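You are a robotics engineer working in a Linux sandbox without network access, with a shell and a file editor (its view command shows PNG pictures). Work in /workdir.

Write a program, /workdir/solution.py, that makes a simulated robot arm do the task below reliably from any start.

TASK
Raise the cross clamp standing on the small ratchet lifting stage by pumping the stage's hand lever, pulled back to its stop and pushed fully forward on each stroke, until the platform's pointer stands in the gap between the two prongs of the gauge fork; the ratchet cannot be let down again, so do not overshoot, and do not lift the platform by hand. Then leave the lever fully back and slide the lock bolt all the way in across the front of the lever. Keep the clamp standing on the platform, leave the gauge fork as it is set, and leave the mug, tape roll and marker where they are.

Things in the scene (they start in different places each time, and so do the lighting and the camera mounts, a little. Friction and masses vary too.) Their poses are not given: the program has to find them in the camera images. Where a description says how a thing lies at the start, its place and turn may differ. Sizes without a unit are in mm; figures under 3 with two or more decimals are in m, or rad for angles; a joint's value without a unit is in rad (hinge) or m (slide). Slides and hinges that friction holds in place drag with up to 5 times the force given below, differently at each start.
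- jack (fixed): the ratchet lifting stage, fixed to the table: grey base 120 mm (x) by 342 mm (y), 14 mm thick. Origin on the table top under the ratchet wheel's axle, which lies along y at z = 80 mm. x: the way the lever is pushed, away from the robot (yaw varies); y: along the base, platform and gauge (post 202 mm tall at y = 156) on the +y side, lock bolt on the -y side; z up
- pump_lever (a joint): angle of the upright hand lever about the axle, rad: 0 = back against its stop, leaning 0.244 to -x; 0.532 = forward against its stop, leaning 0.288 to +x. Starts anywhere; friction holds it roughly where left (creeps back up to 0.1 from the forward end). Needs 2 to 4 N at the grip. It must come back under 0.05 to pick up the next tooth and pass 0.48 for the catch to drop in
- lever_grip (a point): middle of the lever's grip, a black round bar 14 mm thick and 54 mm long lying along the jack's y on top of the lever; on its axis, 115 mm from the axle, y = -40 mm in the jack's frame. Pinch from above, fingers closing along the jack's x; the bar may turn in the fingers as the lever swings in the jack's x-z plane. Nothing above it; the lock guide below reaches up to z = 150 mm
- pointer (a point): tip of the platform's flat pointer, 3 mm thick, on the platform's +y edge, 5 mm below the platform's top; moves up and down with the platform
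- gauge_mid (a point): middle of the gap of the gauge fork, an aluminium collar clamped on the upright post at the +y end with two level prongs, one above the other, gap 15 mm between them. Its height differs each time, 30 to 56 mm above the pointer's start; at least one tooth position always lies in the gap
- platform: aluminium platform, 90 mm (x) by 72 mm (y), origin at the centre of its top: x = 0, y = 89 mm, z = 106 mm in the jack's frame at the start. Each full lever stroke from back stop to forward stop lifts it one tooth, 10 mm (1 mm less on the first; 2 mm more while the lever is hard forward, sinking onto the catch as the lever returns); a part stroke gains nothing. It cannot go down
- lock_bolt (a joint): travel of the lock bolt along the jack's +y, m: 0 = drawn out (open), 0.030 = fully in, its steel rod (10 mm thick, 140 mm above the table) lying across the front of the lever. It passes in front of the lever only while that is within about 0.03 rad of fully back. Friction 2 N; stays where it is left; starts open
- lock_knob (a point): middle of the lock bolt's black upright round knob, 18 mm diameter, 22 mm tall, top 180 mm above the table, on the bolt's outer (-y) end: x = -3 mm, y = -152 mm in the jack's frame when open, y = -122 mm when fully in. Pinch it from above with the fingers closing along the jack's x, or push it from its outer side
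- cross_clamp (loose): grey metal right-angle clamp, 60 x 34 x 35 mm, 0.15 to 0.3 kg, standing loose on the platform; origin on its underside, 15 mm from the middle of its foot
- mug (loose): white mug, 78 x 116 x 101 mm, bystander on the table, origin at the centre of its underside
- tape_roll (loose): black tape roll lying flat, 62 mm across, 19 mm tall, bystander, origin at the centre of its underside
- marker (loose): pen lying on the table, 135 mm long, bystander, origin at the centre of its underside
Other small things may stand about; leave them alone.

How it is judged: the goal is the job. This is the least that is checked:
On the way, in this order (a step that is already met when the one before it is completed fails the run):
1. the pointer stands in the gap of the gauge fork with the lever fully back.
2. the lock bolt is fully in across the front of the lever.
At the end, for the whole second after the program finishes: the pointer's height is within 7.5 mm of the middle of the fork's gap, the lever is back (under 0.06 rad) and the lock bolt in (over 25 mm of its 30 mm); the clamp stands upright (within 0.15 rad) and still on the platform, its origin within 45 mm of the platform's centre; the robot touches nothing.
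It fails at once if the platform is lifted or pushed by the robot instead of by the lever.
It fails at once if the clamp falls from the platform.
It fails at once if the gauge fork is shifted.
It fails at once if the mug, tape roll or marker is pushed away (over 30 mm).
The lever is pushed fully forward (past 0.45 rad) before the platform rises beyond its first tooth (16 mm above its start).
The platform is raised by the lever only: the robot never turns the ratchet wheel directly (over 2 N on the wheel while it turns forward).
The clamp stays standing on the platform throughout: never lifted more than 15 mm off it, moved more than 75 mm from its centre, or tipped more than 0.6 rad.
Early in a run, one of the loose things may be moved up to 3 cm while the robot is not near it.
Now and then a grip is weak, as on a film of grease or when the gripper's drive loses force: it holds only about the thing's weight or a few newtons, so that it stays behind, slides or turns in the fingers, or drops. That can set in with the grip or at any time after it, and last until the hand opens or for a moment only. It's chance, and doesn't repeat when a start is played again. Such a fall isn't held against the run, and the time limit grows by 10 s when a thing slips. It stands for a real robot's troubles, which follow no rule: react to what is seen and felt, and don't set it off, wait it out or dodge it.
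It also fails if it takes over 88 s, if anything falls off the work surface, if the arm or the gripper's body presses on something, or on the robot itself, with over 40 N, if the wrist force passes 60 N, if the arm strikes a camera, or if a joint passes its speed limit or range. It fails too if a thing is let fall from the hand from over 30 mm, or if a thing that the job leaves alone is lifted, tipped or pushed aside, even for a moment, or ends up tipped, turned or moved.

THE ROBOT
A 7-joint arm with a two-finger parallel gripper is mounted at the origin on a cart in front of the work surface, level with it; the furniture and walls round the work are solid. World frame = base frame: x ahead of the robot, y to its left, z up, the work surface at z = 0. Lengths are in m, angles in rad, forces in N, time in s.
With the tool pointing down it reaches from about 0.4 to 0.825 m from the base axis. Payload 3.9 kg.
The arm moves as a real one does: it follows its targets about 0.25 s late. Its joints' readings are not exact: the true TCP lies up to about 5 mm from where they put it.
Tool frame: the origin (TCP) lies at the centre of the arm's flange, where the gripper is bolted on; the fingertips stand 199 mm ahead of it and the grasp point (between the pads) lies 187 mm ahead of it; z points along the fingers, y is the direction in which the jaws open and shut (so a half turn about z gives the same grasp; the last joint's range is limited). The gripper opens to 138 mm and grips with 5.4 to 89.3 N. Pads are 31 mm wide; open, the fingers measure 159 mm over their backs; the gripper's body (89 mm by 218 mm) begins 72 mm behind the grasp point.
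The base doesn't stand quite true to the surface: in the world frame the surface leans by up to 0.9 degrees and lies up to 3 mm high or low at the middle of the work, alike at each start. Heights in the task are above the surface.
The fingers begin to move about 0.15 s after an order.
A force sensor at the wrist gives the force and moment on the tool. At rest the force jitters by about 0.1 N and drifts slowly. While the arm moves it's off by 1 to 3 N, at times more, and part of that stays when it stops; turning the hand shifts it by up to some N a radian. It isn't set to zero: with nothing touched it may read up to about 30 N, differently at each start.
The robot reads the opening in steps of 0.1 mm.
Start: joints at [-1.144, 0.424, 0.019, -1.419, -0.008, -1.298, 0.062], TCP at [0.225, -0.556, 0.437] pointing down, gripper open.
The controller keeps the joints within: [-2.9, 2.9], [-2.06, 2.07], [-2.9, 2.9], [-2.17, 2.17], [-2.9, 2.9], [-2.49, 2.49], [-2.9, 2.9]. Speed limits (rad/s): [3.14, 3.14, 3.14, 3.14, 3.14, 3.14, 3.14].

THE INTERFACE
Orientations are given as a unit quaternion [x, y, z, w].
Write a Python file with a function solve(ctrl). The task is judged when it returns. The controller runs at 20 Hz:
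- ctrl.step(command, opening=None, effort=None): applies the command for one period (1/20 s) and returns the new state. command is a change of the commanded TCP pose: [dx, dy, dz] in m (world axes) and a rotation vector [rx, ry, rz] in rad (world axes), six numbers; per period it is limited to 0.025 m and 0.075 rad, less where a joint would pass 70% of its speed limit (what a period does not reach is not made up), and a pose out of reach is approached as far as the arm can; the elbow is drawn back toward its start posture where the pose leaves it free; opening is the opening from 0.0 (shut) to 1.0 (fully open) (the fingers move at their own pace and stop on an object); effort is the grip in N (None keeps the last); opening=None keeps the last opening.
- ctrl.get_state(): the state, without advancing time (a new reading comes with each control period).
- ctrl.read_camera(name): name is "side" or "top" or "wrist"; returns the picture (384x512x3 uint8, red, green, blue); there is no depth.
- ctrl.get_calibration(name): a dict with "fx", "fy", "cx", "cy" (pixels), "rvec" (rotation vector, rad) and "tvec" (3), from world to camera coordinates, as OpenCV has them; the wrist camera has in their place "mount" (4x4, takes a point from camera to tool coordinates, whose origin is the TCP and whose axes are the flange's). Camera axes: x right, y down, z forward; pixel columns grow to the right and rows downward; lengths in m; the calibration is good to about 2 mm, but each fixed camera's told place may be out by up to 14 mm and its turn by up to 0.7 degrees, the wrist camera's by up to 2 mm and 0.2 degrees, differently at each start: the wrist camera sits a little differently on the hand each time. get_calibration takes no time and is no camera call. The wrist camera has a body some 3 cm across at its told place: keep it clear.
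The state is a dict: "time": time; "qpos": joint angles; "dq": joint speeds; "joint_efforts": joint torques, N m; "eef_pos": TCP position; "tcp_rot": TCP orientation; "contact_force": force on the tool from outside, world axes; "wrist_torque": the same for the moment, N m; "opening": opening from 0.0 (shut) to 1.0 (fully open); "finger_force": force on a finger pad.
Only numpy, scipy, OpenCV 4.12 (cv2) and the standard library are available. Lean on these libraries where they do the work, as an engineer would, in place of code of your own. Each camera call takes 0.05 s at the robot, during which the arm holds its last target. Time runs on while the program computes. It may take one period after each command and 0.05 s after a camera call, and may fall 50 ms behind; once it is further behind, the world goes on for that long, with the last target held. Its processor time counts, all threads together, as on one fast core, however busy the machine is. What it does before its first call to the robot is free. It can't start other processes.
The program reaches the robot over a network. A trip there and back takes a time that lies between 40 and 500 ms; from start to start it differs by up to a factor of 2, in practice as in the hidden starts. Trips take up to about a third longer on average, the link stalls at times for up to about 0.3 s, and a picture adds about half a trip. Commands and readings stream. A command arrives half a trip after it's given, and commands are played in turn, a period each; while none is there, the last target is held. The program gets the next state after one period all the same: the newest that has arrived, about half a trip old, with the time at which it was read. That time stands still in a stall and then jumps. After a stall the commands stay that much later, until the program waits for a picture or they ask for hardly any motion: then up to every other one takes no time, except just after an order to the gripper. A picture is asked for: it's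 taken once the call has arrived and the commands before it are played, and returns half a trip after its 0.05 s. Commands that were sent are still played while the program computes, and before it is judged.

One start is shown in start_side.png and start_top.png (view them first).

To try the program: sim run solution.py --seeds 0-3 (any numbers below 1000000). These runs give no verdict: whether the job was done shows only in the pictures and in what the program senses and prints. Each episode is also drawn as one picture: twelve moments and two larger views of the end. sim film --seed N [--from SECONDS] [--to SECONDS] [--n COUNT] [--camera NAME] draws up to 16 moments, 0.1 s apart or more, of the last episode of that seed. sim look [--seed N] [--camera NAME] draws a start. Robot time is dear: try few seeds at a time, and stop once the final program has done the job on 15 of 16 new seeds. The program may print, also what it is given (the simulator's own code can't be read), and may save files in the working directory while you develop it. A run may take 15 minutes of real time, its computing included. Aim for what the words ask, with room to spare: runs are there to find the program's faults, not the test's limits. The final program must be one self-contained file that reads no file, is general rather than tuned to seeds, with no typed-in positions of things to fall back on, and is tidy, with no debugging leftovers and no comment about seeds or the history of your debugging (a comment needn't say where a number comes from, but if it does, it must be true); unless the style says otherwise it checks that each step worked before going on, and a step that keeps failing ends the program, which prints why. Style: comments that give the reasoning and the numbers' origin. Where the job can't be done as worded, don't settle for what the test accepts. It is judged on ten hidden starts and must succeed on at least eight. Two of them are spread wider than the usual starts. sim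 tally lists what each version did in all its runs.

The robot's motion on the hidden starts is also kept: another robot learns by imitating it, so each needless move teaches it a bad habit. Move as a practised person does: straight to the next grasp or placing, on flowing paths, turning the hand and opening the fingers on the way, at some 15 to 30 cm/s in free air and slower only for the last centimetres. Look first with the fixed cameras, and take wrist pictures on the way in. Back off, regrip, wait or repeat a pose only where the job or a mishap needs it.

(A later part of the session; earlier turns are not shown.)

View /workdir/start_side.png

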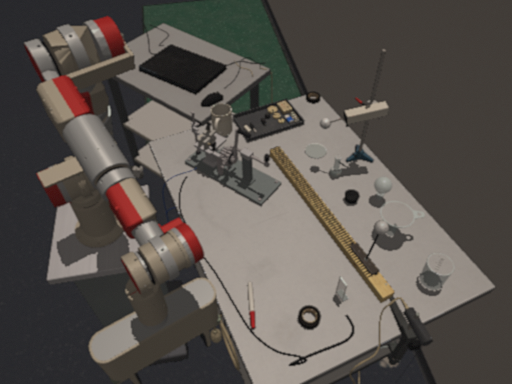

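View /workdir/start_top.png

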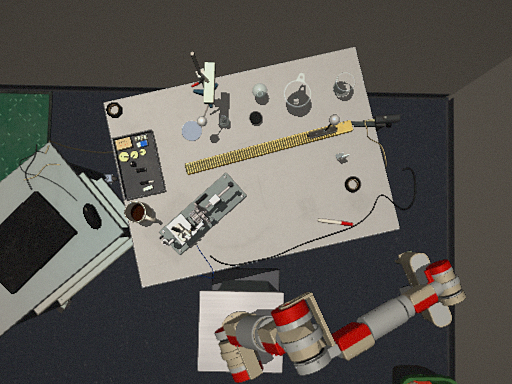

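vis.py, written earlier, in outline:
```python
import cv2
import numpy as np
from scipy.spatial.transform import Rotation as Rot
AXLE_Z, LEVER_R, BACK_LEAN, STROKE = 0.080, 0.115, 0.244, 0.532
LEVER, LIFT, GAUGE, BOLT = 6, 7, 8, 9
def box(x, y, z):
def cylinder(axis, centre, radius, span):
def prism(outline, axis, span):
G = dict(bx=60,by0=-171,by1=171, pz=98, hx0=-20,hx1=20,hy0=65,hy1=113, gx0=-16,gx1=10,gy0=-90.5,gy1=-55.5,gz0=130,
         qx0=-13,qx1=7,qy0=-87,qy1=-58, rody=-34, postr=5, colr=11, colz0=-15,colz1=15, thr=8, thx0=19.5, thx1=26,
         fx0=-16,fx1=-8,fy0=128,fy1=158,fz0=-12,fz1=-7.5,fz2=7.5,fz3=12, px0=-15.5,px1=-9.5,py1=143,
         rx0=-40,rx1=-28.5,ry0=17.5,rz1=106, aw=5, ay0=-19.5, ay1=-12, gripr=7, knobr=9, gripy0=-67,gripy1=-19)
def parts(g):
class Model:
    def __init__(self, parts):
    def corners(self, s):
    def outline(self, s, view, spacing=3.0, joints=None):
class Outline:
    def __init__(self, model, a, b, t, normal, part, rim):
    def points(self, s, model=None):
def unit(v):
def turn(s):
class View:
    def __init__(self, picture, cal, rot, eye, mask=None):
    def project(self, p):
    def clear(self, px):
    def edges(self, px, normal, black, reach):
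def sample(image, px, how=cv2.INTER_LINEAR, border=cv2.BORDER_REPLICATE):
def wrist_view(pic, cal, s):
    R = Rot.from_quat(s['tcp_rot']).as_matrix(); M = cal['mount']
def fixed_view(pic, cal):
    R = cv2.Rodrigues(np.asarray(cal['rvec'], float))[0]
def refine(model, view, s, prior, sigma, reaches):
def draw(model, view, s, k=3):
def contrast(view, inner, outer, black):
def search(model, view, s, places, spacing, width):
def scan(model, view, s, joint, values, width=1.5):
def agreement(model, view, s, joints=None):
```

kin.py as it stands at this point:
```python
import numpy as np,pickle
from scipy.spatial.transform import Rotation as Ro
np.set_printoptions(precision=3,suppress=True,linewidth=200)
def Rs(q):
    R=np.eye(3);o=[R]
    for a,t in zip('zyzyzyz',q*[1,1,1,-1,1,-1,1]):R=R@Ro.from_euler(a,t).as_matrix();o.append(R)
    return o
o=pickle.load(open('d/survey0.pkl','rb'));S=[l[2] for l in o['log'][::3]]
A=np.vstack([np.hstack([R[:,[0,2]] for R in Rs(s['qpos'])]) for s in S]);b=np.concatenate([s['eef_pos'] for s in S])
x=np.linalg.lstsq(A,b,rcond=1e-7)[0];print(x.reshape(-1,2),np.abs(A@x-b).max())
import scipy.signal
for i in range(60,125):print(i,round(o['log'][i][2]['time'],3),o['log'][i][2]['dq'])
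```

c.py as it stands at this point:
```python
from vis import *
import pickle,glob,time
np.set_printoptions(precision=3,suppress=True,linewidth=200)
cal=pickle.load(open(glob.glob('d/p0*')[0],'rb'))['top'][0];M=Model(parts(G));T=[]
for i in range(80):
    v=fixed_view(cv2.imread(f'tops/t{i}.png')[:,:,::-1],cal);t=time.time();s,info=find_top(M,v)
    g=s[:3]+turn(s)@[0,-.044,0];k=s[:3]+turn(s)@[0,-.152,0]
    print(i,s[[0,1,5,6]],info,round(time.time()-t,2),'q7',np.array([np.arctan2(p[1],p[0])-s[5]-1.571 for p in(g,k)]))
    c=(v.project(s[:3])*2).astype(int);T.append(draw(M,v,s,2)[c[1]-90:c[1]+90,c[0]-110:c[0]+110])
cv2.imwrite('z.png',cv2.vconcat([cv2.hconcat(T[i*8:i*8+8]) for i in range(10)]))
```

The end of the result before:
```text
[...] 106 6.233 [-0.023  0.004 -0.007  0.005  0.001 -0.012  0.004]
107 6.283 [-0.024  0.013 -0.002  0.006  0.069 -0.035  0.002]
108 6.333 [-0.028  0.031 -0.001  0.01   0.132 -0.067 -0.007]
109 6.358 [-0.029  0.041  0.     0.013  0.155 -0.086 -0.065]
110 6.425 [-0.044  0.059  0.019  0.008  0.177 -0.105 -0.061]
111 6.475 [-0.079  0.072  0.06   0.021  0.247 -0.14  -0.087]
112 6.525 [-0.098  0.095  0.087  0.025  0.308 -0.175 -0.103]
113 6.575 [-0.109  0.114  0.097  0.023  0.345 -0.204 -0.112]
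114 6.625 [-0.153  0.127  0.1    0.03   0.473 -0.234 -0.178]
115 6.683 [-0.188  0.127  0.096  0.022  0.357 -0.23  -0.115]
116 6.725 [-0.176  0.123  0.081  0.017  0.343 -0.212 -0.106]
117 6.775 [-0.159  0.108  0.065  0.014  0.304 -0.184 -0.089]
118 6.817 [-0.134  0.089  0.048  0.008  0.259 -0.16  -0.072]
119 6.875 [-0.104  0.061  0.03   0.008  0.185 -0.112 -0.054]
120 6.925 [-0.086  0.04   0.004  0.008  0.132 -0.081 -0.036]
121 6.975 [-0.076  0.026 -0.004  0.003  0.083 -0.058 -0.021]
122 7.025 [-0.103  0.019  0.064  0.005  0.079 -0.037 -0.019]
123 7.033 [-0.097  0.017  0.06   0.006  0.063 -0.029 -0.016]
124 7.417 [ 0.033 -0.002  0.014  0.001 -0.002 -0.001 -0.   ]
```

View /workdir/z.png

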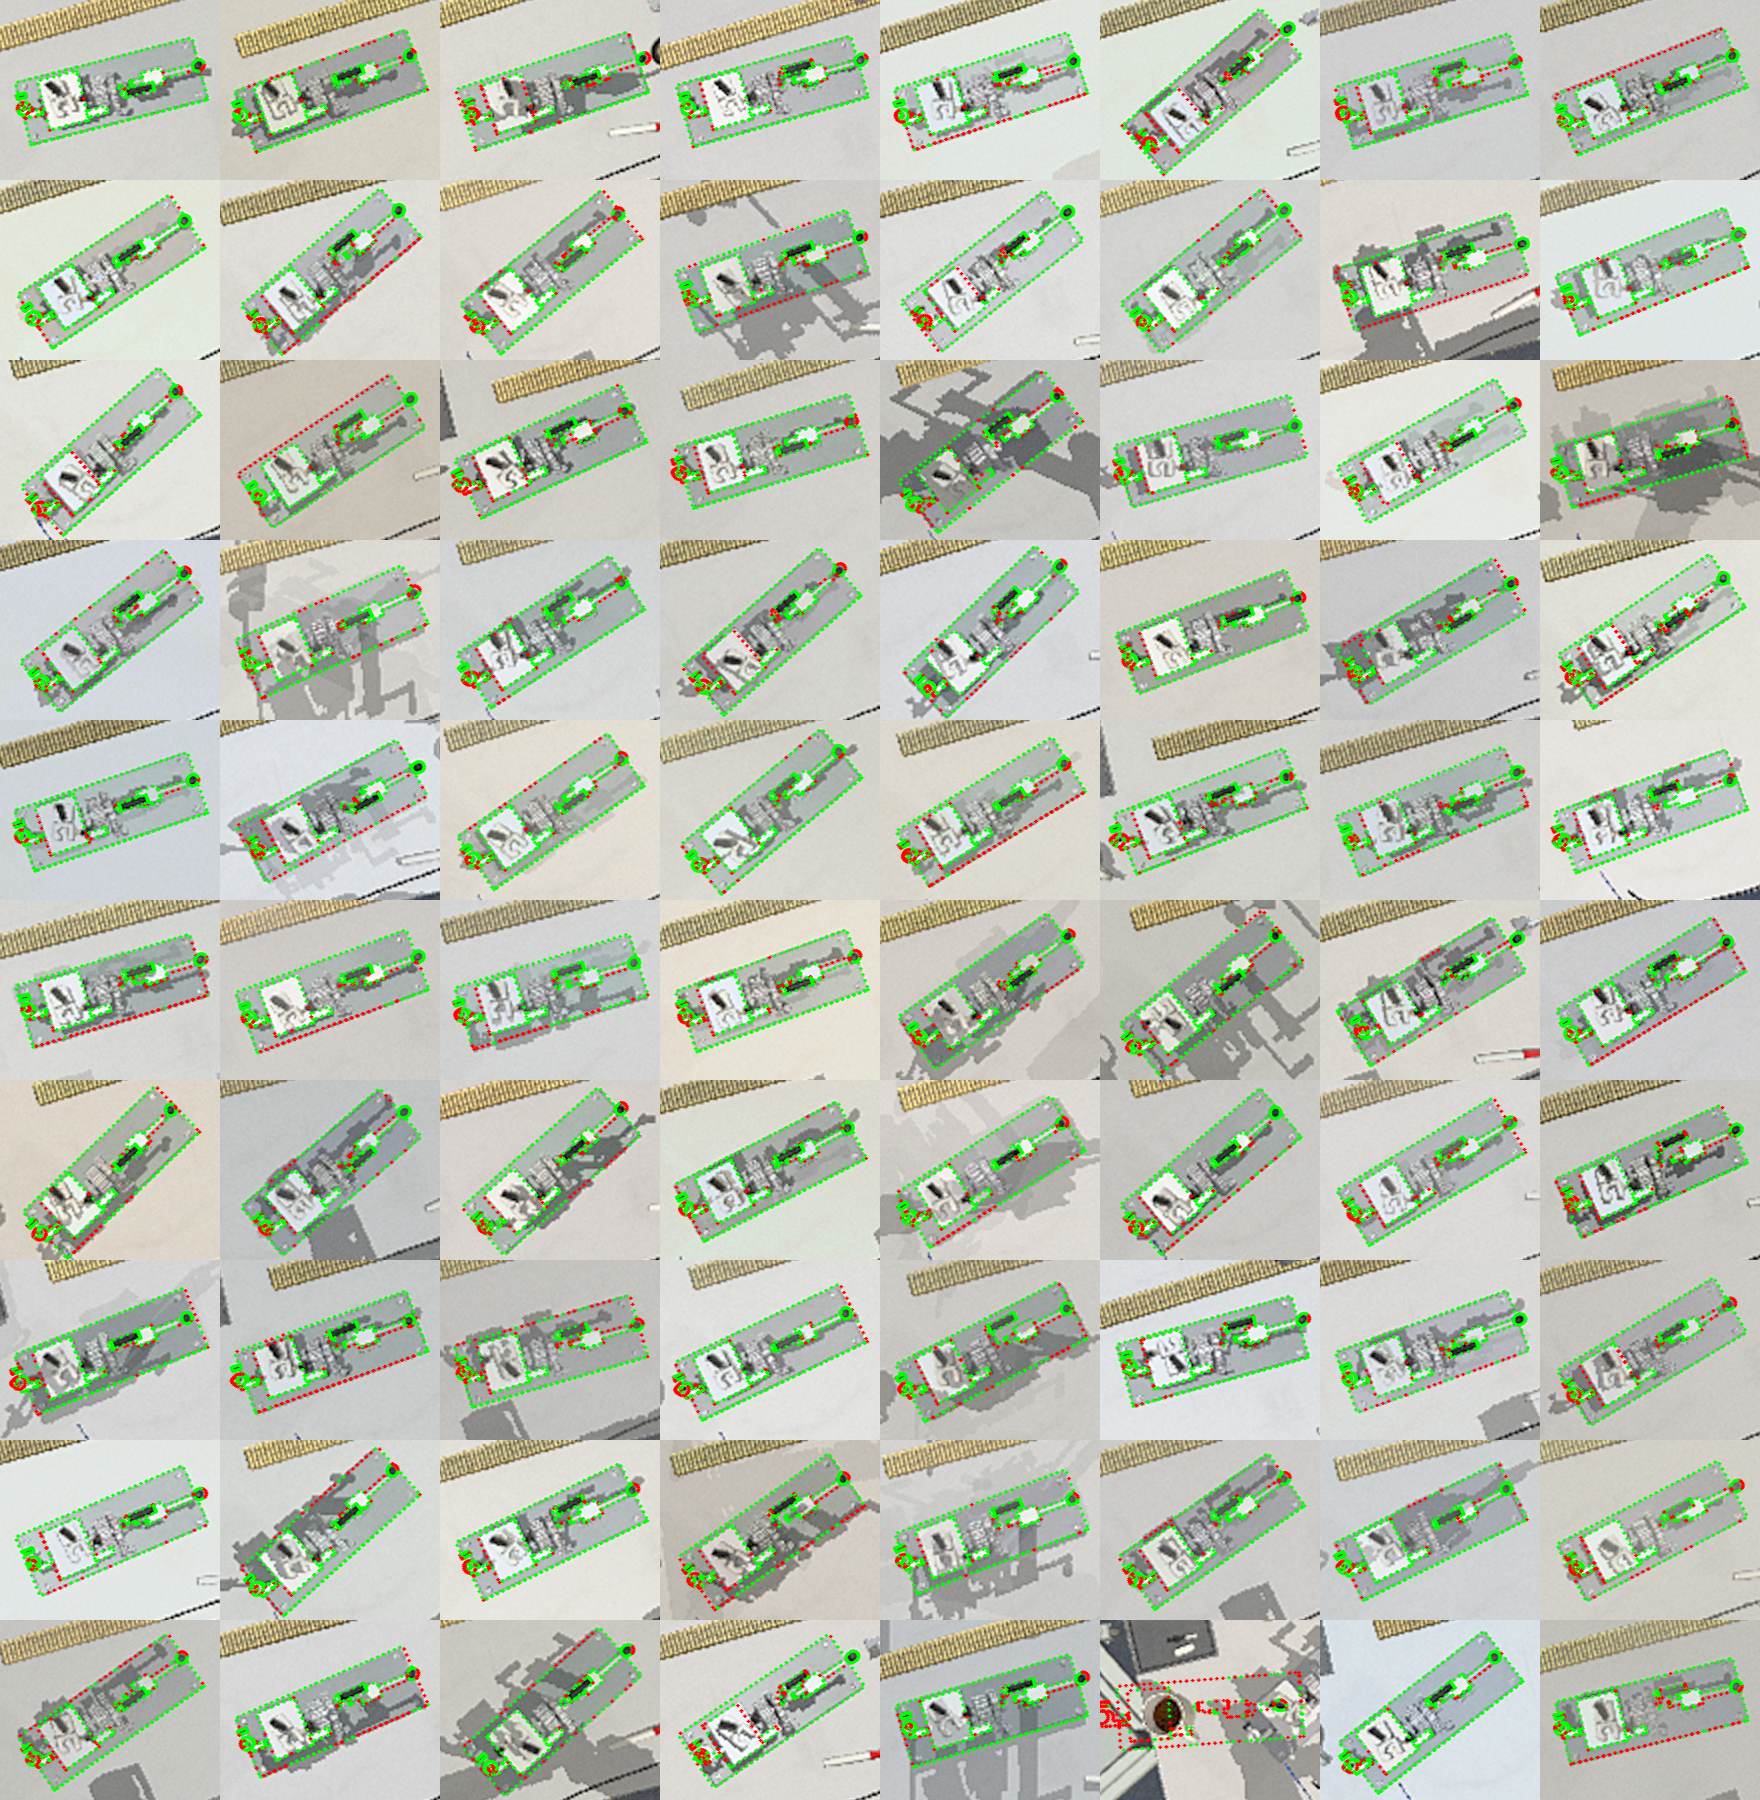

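```bash
cd /workdir; cat > c.py <<'E'
from vis import *
import pickle
np.set_printoptions(precision=0,suppress=True,linewidth=200)
o=pickle.load(open('d/survey0.pkl','rb'));M=Model(parts(G));T=[]
for g,yaw,tilt in[((20,70,245),0,30),((20,70,245),15,30),((15,60,245),25,30),((10,70,240),15,35),((20,60,250),10,33),((5,80,240),20,33)]:
    R=Rot.from_euler('ZXY',[yaw,180,-tilt],degrees=True);p=np.array(g)/1000-R.apply([0,0,.187])
    v=wrist_view(np.full((384,512,3),200,np.uint8),o['cal'],dict(tcp_rot=R.as_quat(),eef_pos=p,opening=1));print(p*1000,v.eye*1000)
    T.append(draw(M,v,np.array([0,0,0,0,0,0,0,0,.056,0]),1)[:310]//2+draw(M,v,np.array([0,0,0,0,0,0,.53,0,.03,0]),1)[:310]//2)
cv2.imwrite('z.png',cv2.vconcat([cv2.hconcat(T[i*3:i*3+3]) for i in range(2)]))
E
python3 c.py; sed -i 's/R\[:,\[0,2\]\]/R/; s/reshape(-1,2)/reshape(-1,3)/; /^for i in range(60/d' kin.py; python3 kin.py
```

View /workdir/z.png

```text
[113.  70. 407.] [166.  49. 353.]
[110.  94. 407.] [166.  87. 353.]
[100. 100. 407.] [156. 103. 353.]
[114.  98. 393.] [165.  90. 335.]
[120.  78. 407.] [173.  65. 350.]
[101. 115. 397.] [154. 112. 340.]
[[ 0.     0.     0.117]
 [ 0.     0.033  0.117]
 [-0.     0.033  0.251]
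 [ 0.    -0.029  0.251]
 [ 0.    -0.029  0.203]
 [-0.    -0.021  0.203]
 [-0.    -0.021  0.072]
 [ 0.     0.     0.072]] 2.123301534595612e-15
```

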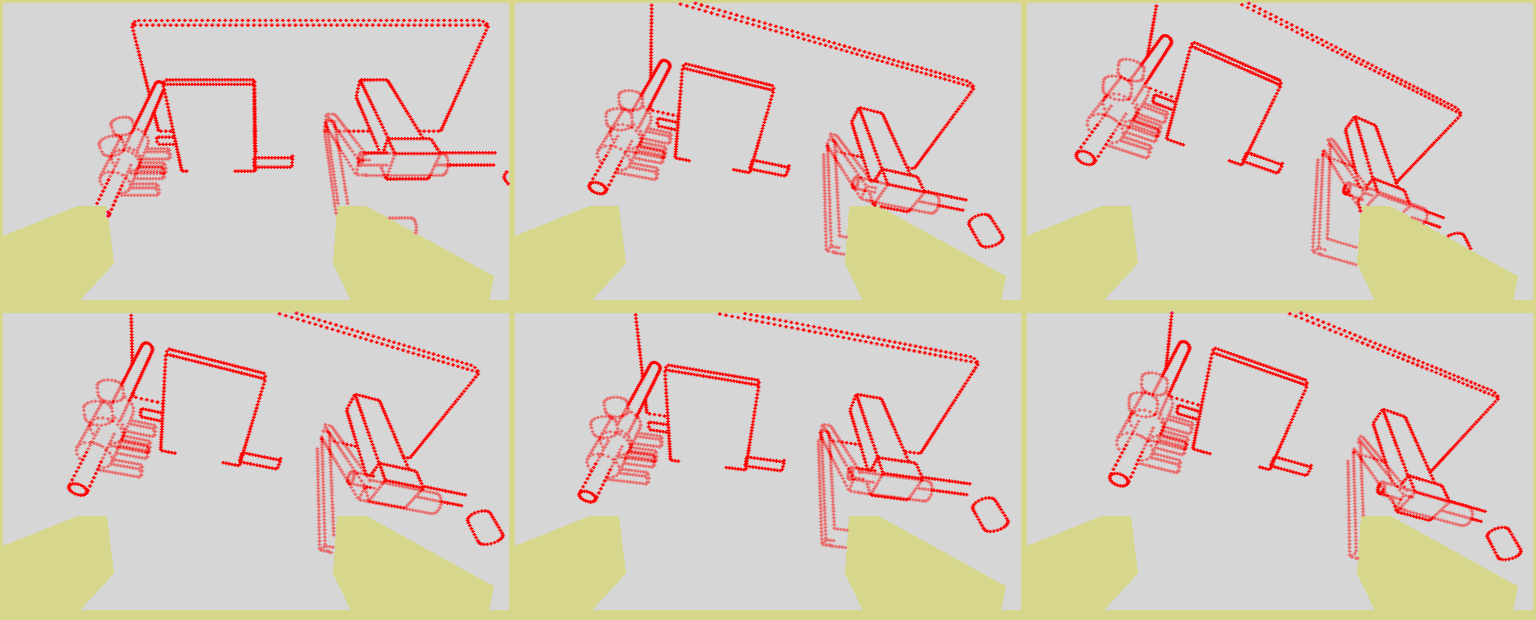

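```bash
cd /workdir; sed -i 's/opening=1)/opening=.31)/; s/^for g,yaw,tilt in.*/for g,yaw,tilt in[((30,85,245),0,30),((30,85,245),8,30),((30,80,245),15,30),((30,90,240),0,35),((30,80,250),8,33),((35,90,250),5,30)]:/' c.py; python3 c.py
```

View /workdir/z.png

```text
[123.  85. 407.] [176.  64. 353.]
[123.  98. 407.] [177.  84. 353.]
[120. 104. 407.] [176.  97. 353.]
[137.  90. 393.] [185.  69. 335.]
[131.  94. 407.] [183.  80. 350.]
[128.  98. 412.] [182.  82. 358.]
```

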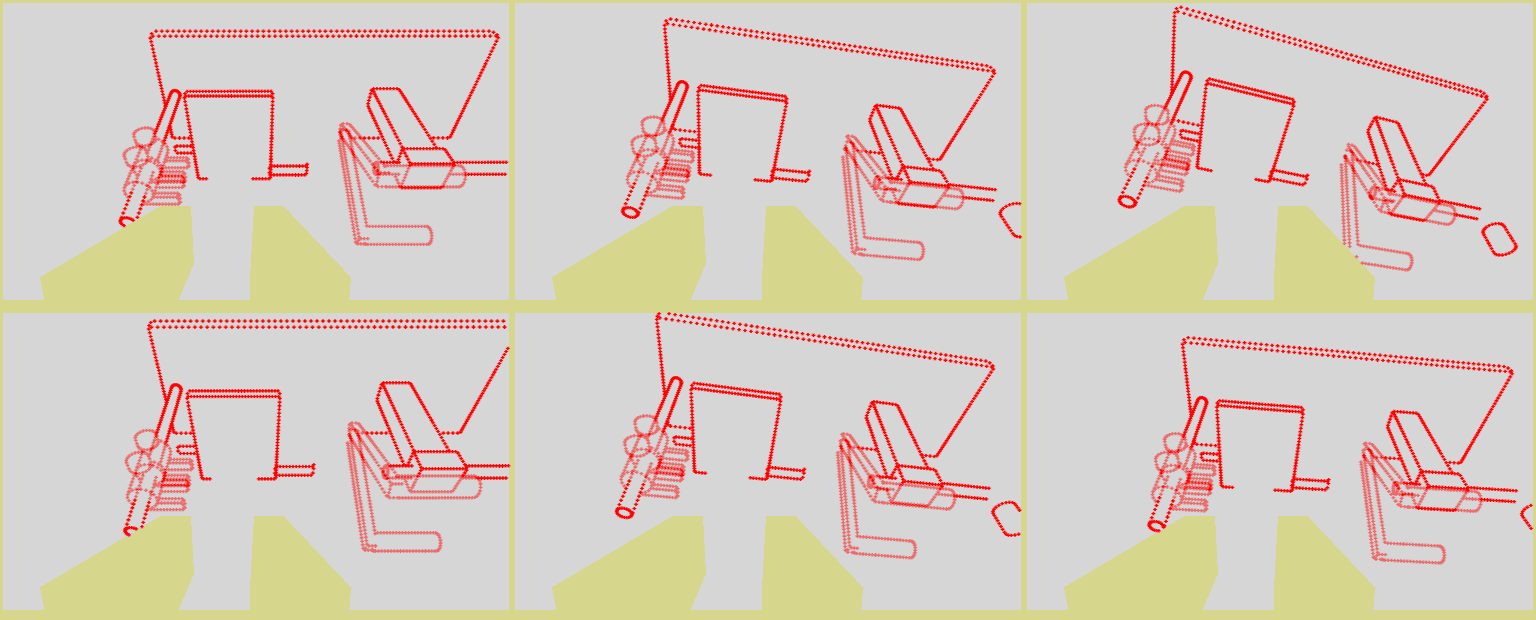

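```bash
cd /workdir; cat > part_vis.py <<'E'
"""Pump the ratchet stage until its pointer stands in the gauge fork, then bolt the lever.

The top camera finds the jack roughly. One wrist picture on the way in, slanted so that heights
show, gives its exact place, the lever's angle and the fork's height, and with that the number of
strokes. The stops of the lever and the bolt are found by feel; wrist pictures confirm the
platform's height before the last stroke and after it, and the bolt at the end.
"""
import cv2
import numpy as np
from scipy.interpolate import BPoly
from scipy.spatial.transform import Rotation, Slerp

# From the task's description (m, rad, s).
PERIOD = 0.05
GRASP_AHEAD, FULL_OPENING = 0.187, 0.138
AXLE_Z, LEVER_LENGTH, BACK_LEAN, STROKE = 0.080, 0.115, 0.244, 0.532
GRIP_WIDTH, KNOB_WIDTH, BOLT_TRAVEL = 0.014, 0.018, 0.030
TOOTH, HALF_GAP = 0.010, 0.0075

# The jack's state is one vector: its origin, its lean about the world's x and y, its yaw, the
# lever's angle, the platform's lift, the gap's height over the pointer's start, the bolt's travel.
YAW, LEVER, LIFT, GAUGE, BOLT = 5, 6, 7, 8, 9
FIXED = -1


class Failure(Exception):
    """A step keeps failing, so the program has to end."""


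def unit(v):
    return v / (np.linalg.norm(v, axis=-1, keepdims=True) + 1e-12)


def rotation(*vector):
    return cv2.Rodrigues(np.array(vector, float))[0]


def jack_axes(jack):
    return rotation(jack[3], jack[4], 0) @ rotation(0, 0, jack[YAW])


def in_world(jack, point):
    return np.asarray(point) @ jack_axes(jack).T + jack[:3]


def in_jack(jack, point):
    return (point - jack[:3]) @ jack_axes(jack)


# ---------------------------------------------------------------- the jack's shape

def prism(section, axis, span):
    """Corners (m) of a convex section (mm) drawn out along an axis over a span (mm)."""
    return np.vstack([np.insert(np.array(section, float), axis, end, axis=1) for end in span]) / 1000


def box(x, y, z):
    return prism([(x[0], y[0]), (x[1], y[0]), (x[1], y[1]), (x[0], y[1])], 2, z)


def cylinder(axis, centre, radius, span):
    angles = np.linspace(0, 2 * np.pi, 20, endpoint=False)
    return prism(radius * np.c_[np.cos(angles), np.sin(angles)] + centre, axis, span)


# Convex parts in the jack's frame, the lever upright and the gap level with the pointer. Sizes the
# task doesn't give were measured by fitting these parts to wrist pictures from several sides.
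# A "black" part is darker than whatever is behind it; a "cover" is a rough shape that only hides.
PARTS = [
    (box((-60, 60), (-171, 171), (0, 14)), FIXED, "plain"),           # base
    (box((-20, 20), (65, 113), (14, 90)), FIXED, "cover"),            # platform's column
    (cylinder(1, (0, 80), 36, (-5, 50)), FIXED, "cover"),             # ratchet wheel and pinion
    (box((-16, 10), (-90.5, -55.5), (130, 150)), FIXED, "plain"),     # lock guide
    (box((-13, 7), (-87, -58), (18, 131)), FIXED, "plain"),           # its pillar
    (cylinder(2, (0, 156), 5, (18, 202)), FIXED, "plain"),            # gauge post
    (cylinder(1, (-3, 140), 5, (-152, -34)), BOLT, "plain"),          # bolt
    (cylinder(2, (-3, -152), 8, (133, 158)), BOLT, "cover"),          # knob's stem
    (cylinder(2, (-3, -152), 9, (158, 180)), BOLT, "black"),          # knob
    (box((-5, 5), (-19.5, -12), (90, 200)), LEVER, "plain"),          # lever
    (cylinder(1, (0, 195), 7, (-67, -19)), LEVER, "black"),           # grip
    (box((-45, 45), (53, 125), (98, 106)), LIFT, "plain"),            # platform
    (box((-40, -28.5), (17.5, 54), (96, 106)), LIFT, "plain"),        # head of the rack
    (box((-15.5, -9.5), (124, 143), (99.5, 102.5)), LIFT, "black"),   # pointer
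    (box((-30, 32), (72, 108), (106, 141)), LIFT, "cover"),           # cross clamp
    (cylinder(2, (0, 156), 11, (86, 116)), GAUGE, "plain"),           # fork's collar
    (cylinder(0, (156, 101), 8, (19.5, 26)), GAUGE, "black"),         # its screw, level with the gap
    (box((-16, -8), (128, 158), (89, 93.5)), GAUGE, "plain"),         # lower prong
    (box((-16, -8), (128, 158), (108.5, 113)), GAUGE, "plain"),       # upper prong
]


def mesh():
    """Faces (three corners, part) and edges (two corners, two faces, part) of all the prisms."""
    faces, edges, first = [], [], 0
    for part, (corners, _, _) in enumerate(PARTS):
        n, cap = len(corners) // 2, len(faces)
        faces += [(c, c + n // 4, c + n // 2, part) for c in (first, first + n)]
        for i in range(n):
            a, b, side = first + i, first + (i + 1) % n, cap + 2 + i
            faces.append((a, b, a + n, part))
            edges += [(a, b, side, cap, part), (a + n, b + n, side, cap + 1, part),
                      (a, a + n, side, cap + 2 + (i - 1) % n, part)]
        first += 2 * n
    return np.array(faces), np.array(edges)


FACES, EDGES = mesh()
FIRST_FACE = np.searchsorted(FACES[:, 3], np.arange(len(PARTS)))
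REST = np.vstack([part[0] for part in PARTS])
OWNER = np.repeat(np.arange(len(PARTS)), [len(part[0]) for part in PARTS])
JOINT = np.array([part[1] for part in PARTS])
LOOK = np.array([part[2] for part in PARTS])


def corners_of(jack):
    points, joint, axle = REST.copy(), JOINT[OWNER], np.array([0, 0, AXLE_Z])
    swing = rotation(0, jack[LEVER] - BACK_LEAN, 0)
    points[joint == LEVER] = (points[joint == LEVER] - axle) @ swing.T + axle
    for slide, axis in ((LIFT, 2), (GAUGE, 2), (BOLT, 1)):
        points[joint == slide, axis] += jack[slide]
    return in_world(jack, points)


class Outline:
    """Points some pixels apart on the edges that a camera sees of the jack in a given state."""

    def __init__(self, view, jack, spacing=3.0, joints=(FIXED, LEVER, LIFT, GAUGE, BOLT)):
        corners = corners_of(jack)
        centres = np.array([corners[OWNER == part].mean(0) for part in range(len(PARTS))])
        a, b, c = corners[FACES[:, :3].T]
        normals = unit(np.cross(b - a, c - a))
        normals *= np.sign(((a - centres[FACES[:, 3]]) * normals).sum(1, keepdims=True))
        eye_height = ((view.eye - a) * normals).sum(1)

        # Silhouettes always show; creases only on parts bright enough to be shaded.
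        _, _, left, right, part = EDGES.T
        front = eye_height > 0
        rim = (front[left] != front[right]) & (LOOK[part] != "cover")
        crease = front[left] & front[right] & ((normals[left] * normals[right]).sum(1) < 0.5)
        edges = EDGES[(rim | crease & (LOOK[part] == "plain")) & np.isin(JOINT[part], joints)]
        along = view.project(corners[edges[:, 1]]) - view.project(corners[edges[:, 0]])
        counts = np.clip(np.linalg.norm(along, axis=1) / spacing, 1, 60).astype(int)
        self.share = np.concatenate([(np.arange(n) + 0.5) / n for n in counts])[:, None]
        self.edges, along = np.repeat(edges, counts, axis=0), np.repeat(along, counts, axis=0)
        points, part = self.points(jack), self.edges[:, 4]

        # A point is hidden if the ray to it is inside all faces of another part on the way.
        rate = (points - view.eye) @ normals.T + 1e-12
        crossing = -eye_height / rate
        enters = np.maximum.reduceat(np.where(rate < 0, crossing, 0), FIRST_FACE, axis=1)
        leaves = np.minimum.reduceat(np.where(rate > 0, crossing, 1), FIRST_FACE, axis=1)
        hidden = enters < np.minimum(leaves, 0.998)
        hidden[np.arange(len(part)), part] = False
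        pixels = view.project(points)
        seen = ~hidden.any(1) & view.clear(pixels)
        if seen.sum() < 5:
            raise Failure("the jack is not in the camera's view")

        across = unit(along[:, ::-1] * [1, -1])
        across[((pixels - view.project(centres)[part]) * across).sum(1) < 0] *= -1
        self.edges, self.share, self.outward = self.edges[seen], self.share[seen], across[seen]
        self.black = LOOK[part[seen]] == "black"

    def points(self, jack):
        corners = corners_of(jack)
        return corners[self.edges[:, 0]] * (1 - self.share) + corners[self.edges[:, 1]] * self.share


# ---------------------------------------------------------------- finding it in pictures

def sample(image, pixels, blend=cv2.INTER_LINEAR):
    grid = pixels.reshape(-1, pixels.shape[-2], 2).astype(np.float32)
    return cv2.remap(image, grid, None, blend, borderMode=cv2.BORDER_REPLICATE).reshape(pixels.shape[:-1])


class View:
    """A picture with its camera's place (eye) and axes in the world."""

    def __init__(self, picture, calibration, axes, eye):
        self.axes, self.eye = axes, eye
        self.focal = np.array([calibration["fx"], calibration["fy"]])
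        self.centre = np.array([calibration["cx"], calibration["cy"]])
        self.grey = cv2.GaussianBlur(picture.astype(np.float32).mean(2), (0, 0), 0.6)
        self.mask = np.zeros(self.grey.shape, np.uint8)
        self.mask[3:-3, 3:-3] = 1

    def project(self, points):
        local = (points - self.eye) @ self.axes
        return local[..., :2] / np.maximum(local[..., 2:], 1e-3) * self.focal + self.centre

    def clear(self, pixels):
        return sample(self.mask, pixels, cv2.INTER_NEAREST) > 0

    def contrast(self, inner, outer, black):
        """Mean contrast of pixel pairs: relative to brightness and capped, so shadows count little."""
        a, b = sample(self.grey, inner), sample(self.grey, outer)
        step = (b - a) / ((a + b) / 2 + 15)
        size = np.abs(step)
        return (np.where(black, 3 * step / (size + 0.5), size / (size + 0.15)) * self.clear(inner)).mean(-1)

    def edges_near(self, pixels, outline, reach):
        """Offset (px, outward) and strength (0 to 1) of the likeliest edge across each point."""
        steps = np.arange(-reach - 1.5, reach + 1.6, 0.5)
        lines = pixels[:, None] + steps[:, None] * outline.outward[:, None]
        sideways = outline.outward[:, None, ::-1] * [1, -1]
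        grey = sum(sample(self.grey, lines + k * sideways) for k in (-1, 0, 1)) / 3
        slope, black = grey[:, 3:-1] - grey[:, 1:-3], outline.black[:, None]
        slope = np.where(black, np.maximum(slope, 0), np.abs(slope))
        before, at, after = slope[:, :-2], slope[:, 1:-1], slope[:, 2:]
        peak = (at >= before) & (at > after)
        offset = peak * (steps[3:-3] + 0.25 * (before - after) / np.minimum(before - 2 * at + after, -1e-6))
        step = at / ((grey[:, 5:-1] + grey[:, 1:-5]) / 2 + 15)
        strength = peak * step / (step + np.where(black, 0.3, 0.06))
        best = np.arange(len(pixels)), np.argmax(strength * np.exp(-(steps[3:-3] / reach) ** 2), axis=1)
        return offset[best], strength[best]


def fixed_view(picture, calibration):
    to_camera = rotation(*np.ravel(calibration["rvec"]))
    return View(picture, calibration, to_camera.T, -to_camera.T @ np.ravel(calibration["tvec"]))


def wrist_view(picture, calibration, state):
    tool, mount = Rotation.from_quat(state["tcp_rot"]).as_matrix(), np.asarray(calibration["mount"])
    view = View(picture, calibration, tool @ mount[:3, :3], state["eef_pos"] + tool @ mount[:3, 3])
    # The gripper's body fills the picture's last fifth; the tapering fingers are masked generously.
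    view.mask[300:] = 0
    half = state["opening"] * FULL_OPENING / 2
    finger = np.array([(x, half + y, z) for x in (-0.017, 0.017)
                       for y, z in ((-0.002, 0.200), (0.013, 0.200), (-0.002, 0.120), (0.030, 0.120))])
    for side in (-1, 1):
        pixels = view.project((finger * [1, side, 1]) @ tool.T + state["eef_pos"])
        cv2.fillConvexPoly(view.mask, cv2.convexHull(pixels.astype(np.int32)), 0)
    return view


def score_places(view, jack, places, spacing, width):
    """Contrast across the jack's outline for each row (x, y, yaw) of places."""
    outline = Outline(view, jack, spacing, joints=(FIXED, LIFT, BOLT))
    points = outline.points(jack)
    depth = (points - view.eye) @ view.axes[:, 2:]
    across = (width * depth * outline.outward / view.focal) @ view.axes[:, :2].T
    pairs = in_jack(jack, np.stack([points - across, points + across]))
    scores = np.empty(len(places))
    for yaw in np.unique(places[:, 2]):
        chosen = places[:, 2] == yaw
        turned = pairs @ rotation(0, 0, yaw).T + [0, 0, jack[2]] - view.eye
        local = np.float32(turned @ view.axes)[:, None] + np.float32(places[chosen, :2] @ view.axes[:2])[:, None]
        inner, outer = (np.stack([p[..., k] / p[..., 2] * float(view.focal[k]) + float(view.centre[k])
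                                  for k in (0, 1)], axis=-1) for p in local)
        scores[chosen] = view.contrast(inner, outer, outline.black)
    return scores


def best_value(view, jack, joint, values):
    """The one of a joint's values at which the edges of its parts meet the most contrast."""
    jack = jack.copy()
    jack[joint] = np.mean(values)
    outline = Outline(view, jack, 2.0, joints=(joint,))
    pixels = []
    for value in values:
        jack[joint] = value
        pixels.append(view.project(outline.points(jack)))
    pixels, across = np.array(pixels), 1.5 * outline.outward
    return values[np.argmax(view.contrast(pixels - across, pixels + across, outline.black))]


def refine(view, jack, spread, reaches):
    """Pull the outline onto the picture's edges by robust Gauss-Newton steps.

    spread is how far each entry of the state may plausibly move (0: not at all); the edges are
    sought within each of the reaches (px) in turn.
    """
    start, jack, free = jack, jack.copy(), np.flatnonzero(spread)
    pull = np.array(spread)[free] ** -2.0
    for reach in reaches:
        outline = Outline(view, jack)
        pixels = view.project(outline.points(jack))
        offset, strength = view.edges_near(pixels, outline, reach)
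        moved = np.array([view.project(outline.points(jack + 1e-5 * axis)) for axis in np.eye(len(jack))[free]])
        slopes = ((moved - pixels) * outline.outward).sum(2) / 1e-5
        change = np.zeros(len(free))
        for _ in range(4):
            weight = strength * np.where(outline.black, 1, 0.5) / (1 + (4 * (offset - change @ slopes) / reach) ** 2)
            change = np.linalg.solve((slopes * weight) @ slopes.T + np.diag(pull),
                                     (slopes * weight) @ offset + pull * (start - jack)[free])
        jack[free] += change
    return jack


def agreement(view, jack, **which):
    """How well the outline lies on real edges, 0 to 1."""
    outline = Outline(view, jack, **which)
    offset, strength = view.edges_near(view.project(outline.points(jack)), outline, 2)
    return np.mean(strength / (1 + (offset / 0.7) ** 2))


def best_fit(view, jack, places, scores, fit, sure, least):
    """Fit the best few distinct places in turn, stopping at the first sure one; None if all are poor."""
    best, best_agreement = None, least
    for _ in range(8):
        place, guess = places[np.argmax(scores)], jack.copy()
        guess[[0, 1, YAW]] = place
        scores = np.where(np.linalg.norm((places - place) * [1, 1, 0.1], axis=1) < 0.008, -np.inf, scores)
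        try:
            guess = fit(guess)
            quality = agreement(view, guess)
        except Failure:
            continue
        if quality > best_agreement:
            best, best_agreement = guess, quality
        if quality > sure:
            break
    return best


def find_from_above(view):
    """Try every small dark spot within reach as the lock knob, with the jack turned every way."""
    shade = cv2.GaussianBlur(np.log(view.grey + 15), (0, 0), 1.2)
    darkness = cv2.morphologyEx(shade, cv2.MORPH_BLACKHAT, np.ones((9, 9), np.uint8))
    rows, columns = np.nonzero((shade <= cv2.erode(shade, None)) & (darkness > 0.25))
    rays = np.c_[(np.c_[columns, rows] - view.centre) / view.focal, np.ones(len(rows))] @ view.axes.T
    knobs = (view.eye + rays * (0.175 - view.eye[2]) / rays[:, 2:])[:, :2]
    knobs = knobs[(knobs[:, 0] > 0.25) & (np.linalg.norm(knobs, axis=1) < 0.9)]
    if len(knobs) == 0:
        return None
    # The lever is pushed away from the robot, so the yaw is well under a quarter turn.
    places = np.vstack([np.c_[knobs + rotation(0, 0, yaw)[:2, :2] @ [0.003, 0.152], np.full(len(knobs), yaw)]
                        for yaw in np.radians(np.arange(-75, 76, 2.5))])
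    jack = np.array([*view.eye[:2], 0, 0, 0, 0, STROKE / 2, 0, 0.043, 0])

    def fit(guess):
        guess[LEVER] = best_value(view, guess, LEVER, np.linspace(0, STROKE, 15))
        return refine(view, guess, [0.01, 0.01, 0, 0, 0, 0.05, 0.1, 0, 0, 0], (3, 2, 2))

    # Right fits agreed by over 0.42 in trial pictures, wrong ones by about 0.2.
    return best_fit(view, jack, places, score_places(view, jack, places, 4, 1.5), fit, sure=0.4, least=0.3)


def find_from_wrist(view, rough):
    """The whole state, near a rough one: the top camera's told pose may put that some 35 mm out."""
    shifts = np.arange(-0.048, 0.049, 0.004)
    places = np.stack(np.meshgrid(shifts, shifts, [-0.03, 0, 0.03]), axis=-1).reshape(-1, 3) + rough[[0, 1, YAW]]
    pose = [0.006, 0.006, 0.006, 0.012, 0.012, 0.02]

    def fit(guess):
        guess = refine(view, guess, pose + [0.1, 0, 0.01, 0], (8, 6, 4))
        guess[LEVER] = best_value(view, guess, LEVER, np.linspace(0, STROKE, 40))
        guess[GAUGE] = best_value(view, guess, GAUGE, np.arange(0.015, 0.072, 0.001))
        return refine(view, guess, pose + [0.05, 0, 0.005, 0], (4, 3, 2, 2, 2))

    return best_fit(view, rough, places, score_places(view, rough, places, 6, 3), fit, sure=0.36, least=0.25)
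E
cat > dbg.py <<'E'
def draw(view, pic, s, k=3):
    im = cv2.resize(np.ascontiguousarray(pic[:, :, ::-1]), None, fx=k, fy=k, interpolation=cv2.INTER_CUBIC)
    im = (255*(im/255.)**.7).astype(np.uint8)
    if s is None: return im
    o = Outline(view, s); px = view.project(o.points(s)); off, st = view.edges_near(px, o, 2)
    for p, d, t in zip(px, off, st):
        cv2.circle(im, tuple(np.round(((p + .5) * k - .5)*8).astype(int).tolist()), 3*k, (0, 255, 0) if abs(d) < .7 and t > .3 else (0, 0, 255), -1, cv2.LINE_AA,3)
    m=cv2.resize(view.mask,None,fx=k,fy=k,interpolation=cv2.INTER_NEAREST); im[m==0,0]=110
    return im
E
cat > c.py <<'E'
exec(open('part_vis.py').read());exec(open('dbg.py').read())
import pickle,glob,time
np.set_printoptions(precision=4,suppress=True,linewidth=200)
cal=pickle.load(open(glob.glob('d/p0*')[0],'rb'))['top'][0];r=[]
for i in range(80):
    v=fixed_view(cv2.imread(f'tops/t{i}.png')[:,:,::-1],cal);t=time.process_time();s=find_from_above(v);t=time.process_time()-t
    r.append((agreement(v,s),t))
    if i==0:s0=s
    if r[-1][0]<.44 or t>.5:print(i,s,r[-1])
print(np.mean(r,0))
o=pickle.load(open('d/survey0.pkl','rb'))
for i in(6,7):
    v=wrist_view(o['shots'][i][0],o['cal'],o['shots'][i][1]);t=time.process_time();s=find_from_wrist(v,s0+[.02,-.02,0,0,0,0,0,0,0,0]);print(s,agreement(v,s),time.process_time()-t)
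E
OMP_NUM_THREADS=1 OPENBLAS_NUM_THREADS=1 python3 c.py
```

```text
12 [ 0.5408 -0.1047  0.      0.      0.      0.6587  0.3151  0.      0.043   0.    ] (np.float64(0.4369089205035085), 0.2482699799999999)
25 [ 0.5236 -0.0275  0.      0.      0.      0.4185  0.189   0.      0.043   0.    ] (np.float64(0.4360371868765245), 0.24594826300000072)
31 [0.5124 0.0393 0.     0.     0.     0.6136 0.1116 0.     0.043  0.    ] (np.float64(0.36996713171675577), 0.6700387299999999)
36 [0.4827 0.0515 0.     0.     0.     0.5458 0.1796 0.     0.043  0.    ] (np.float64(0.4190252076750883), 0.2597490899999997)
[0.4859 0.2855]
[ 0.5225 -0.0242 -0.003   0.0111  0.0026  0.2601  0.0524  0.      0.0341  0.    ] 0.4580444436218393 0.4577628959999984
[ 0.5213 -0.0285 -0.0031  0.005   0.0045  0.2519  0.0457  0.      0.035   0.    ] 0.4250649289530864 0.4563948840000016
```

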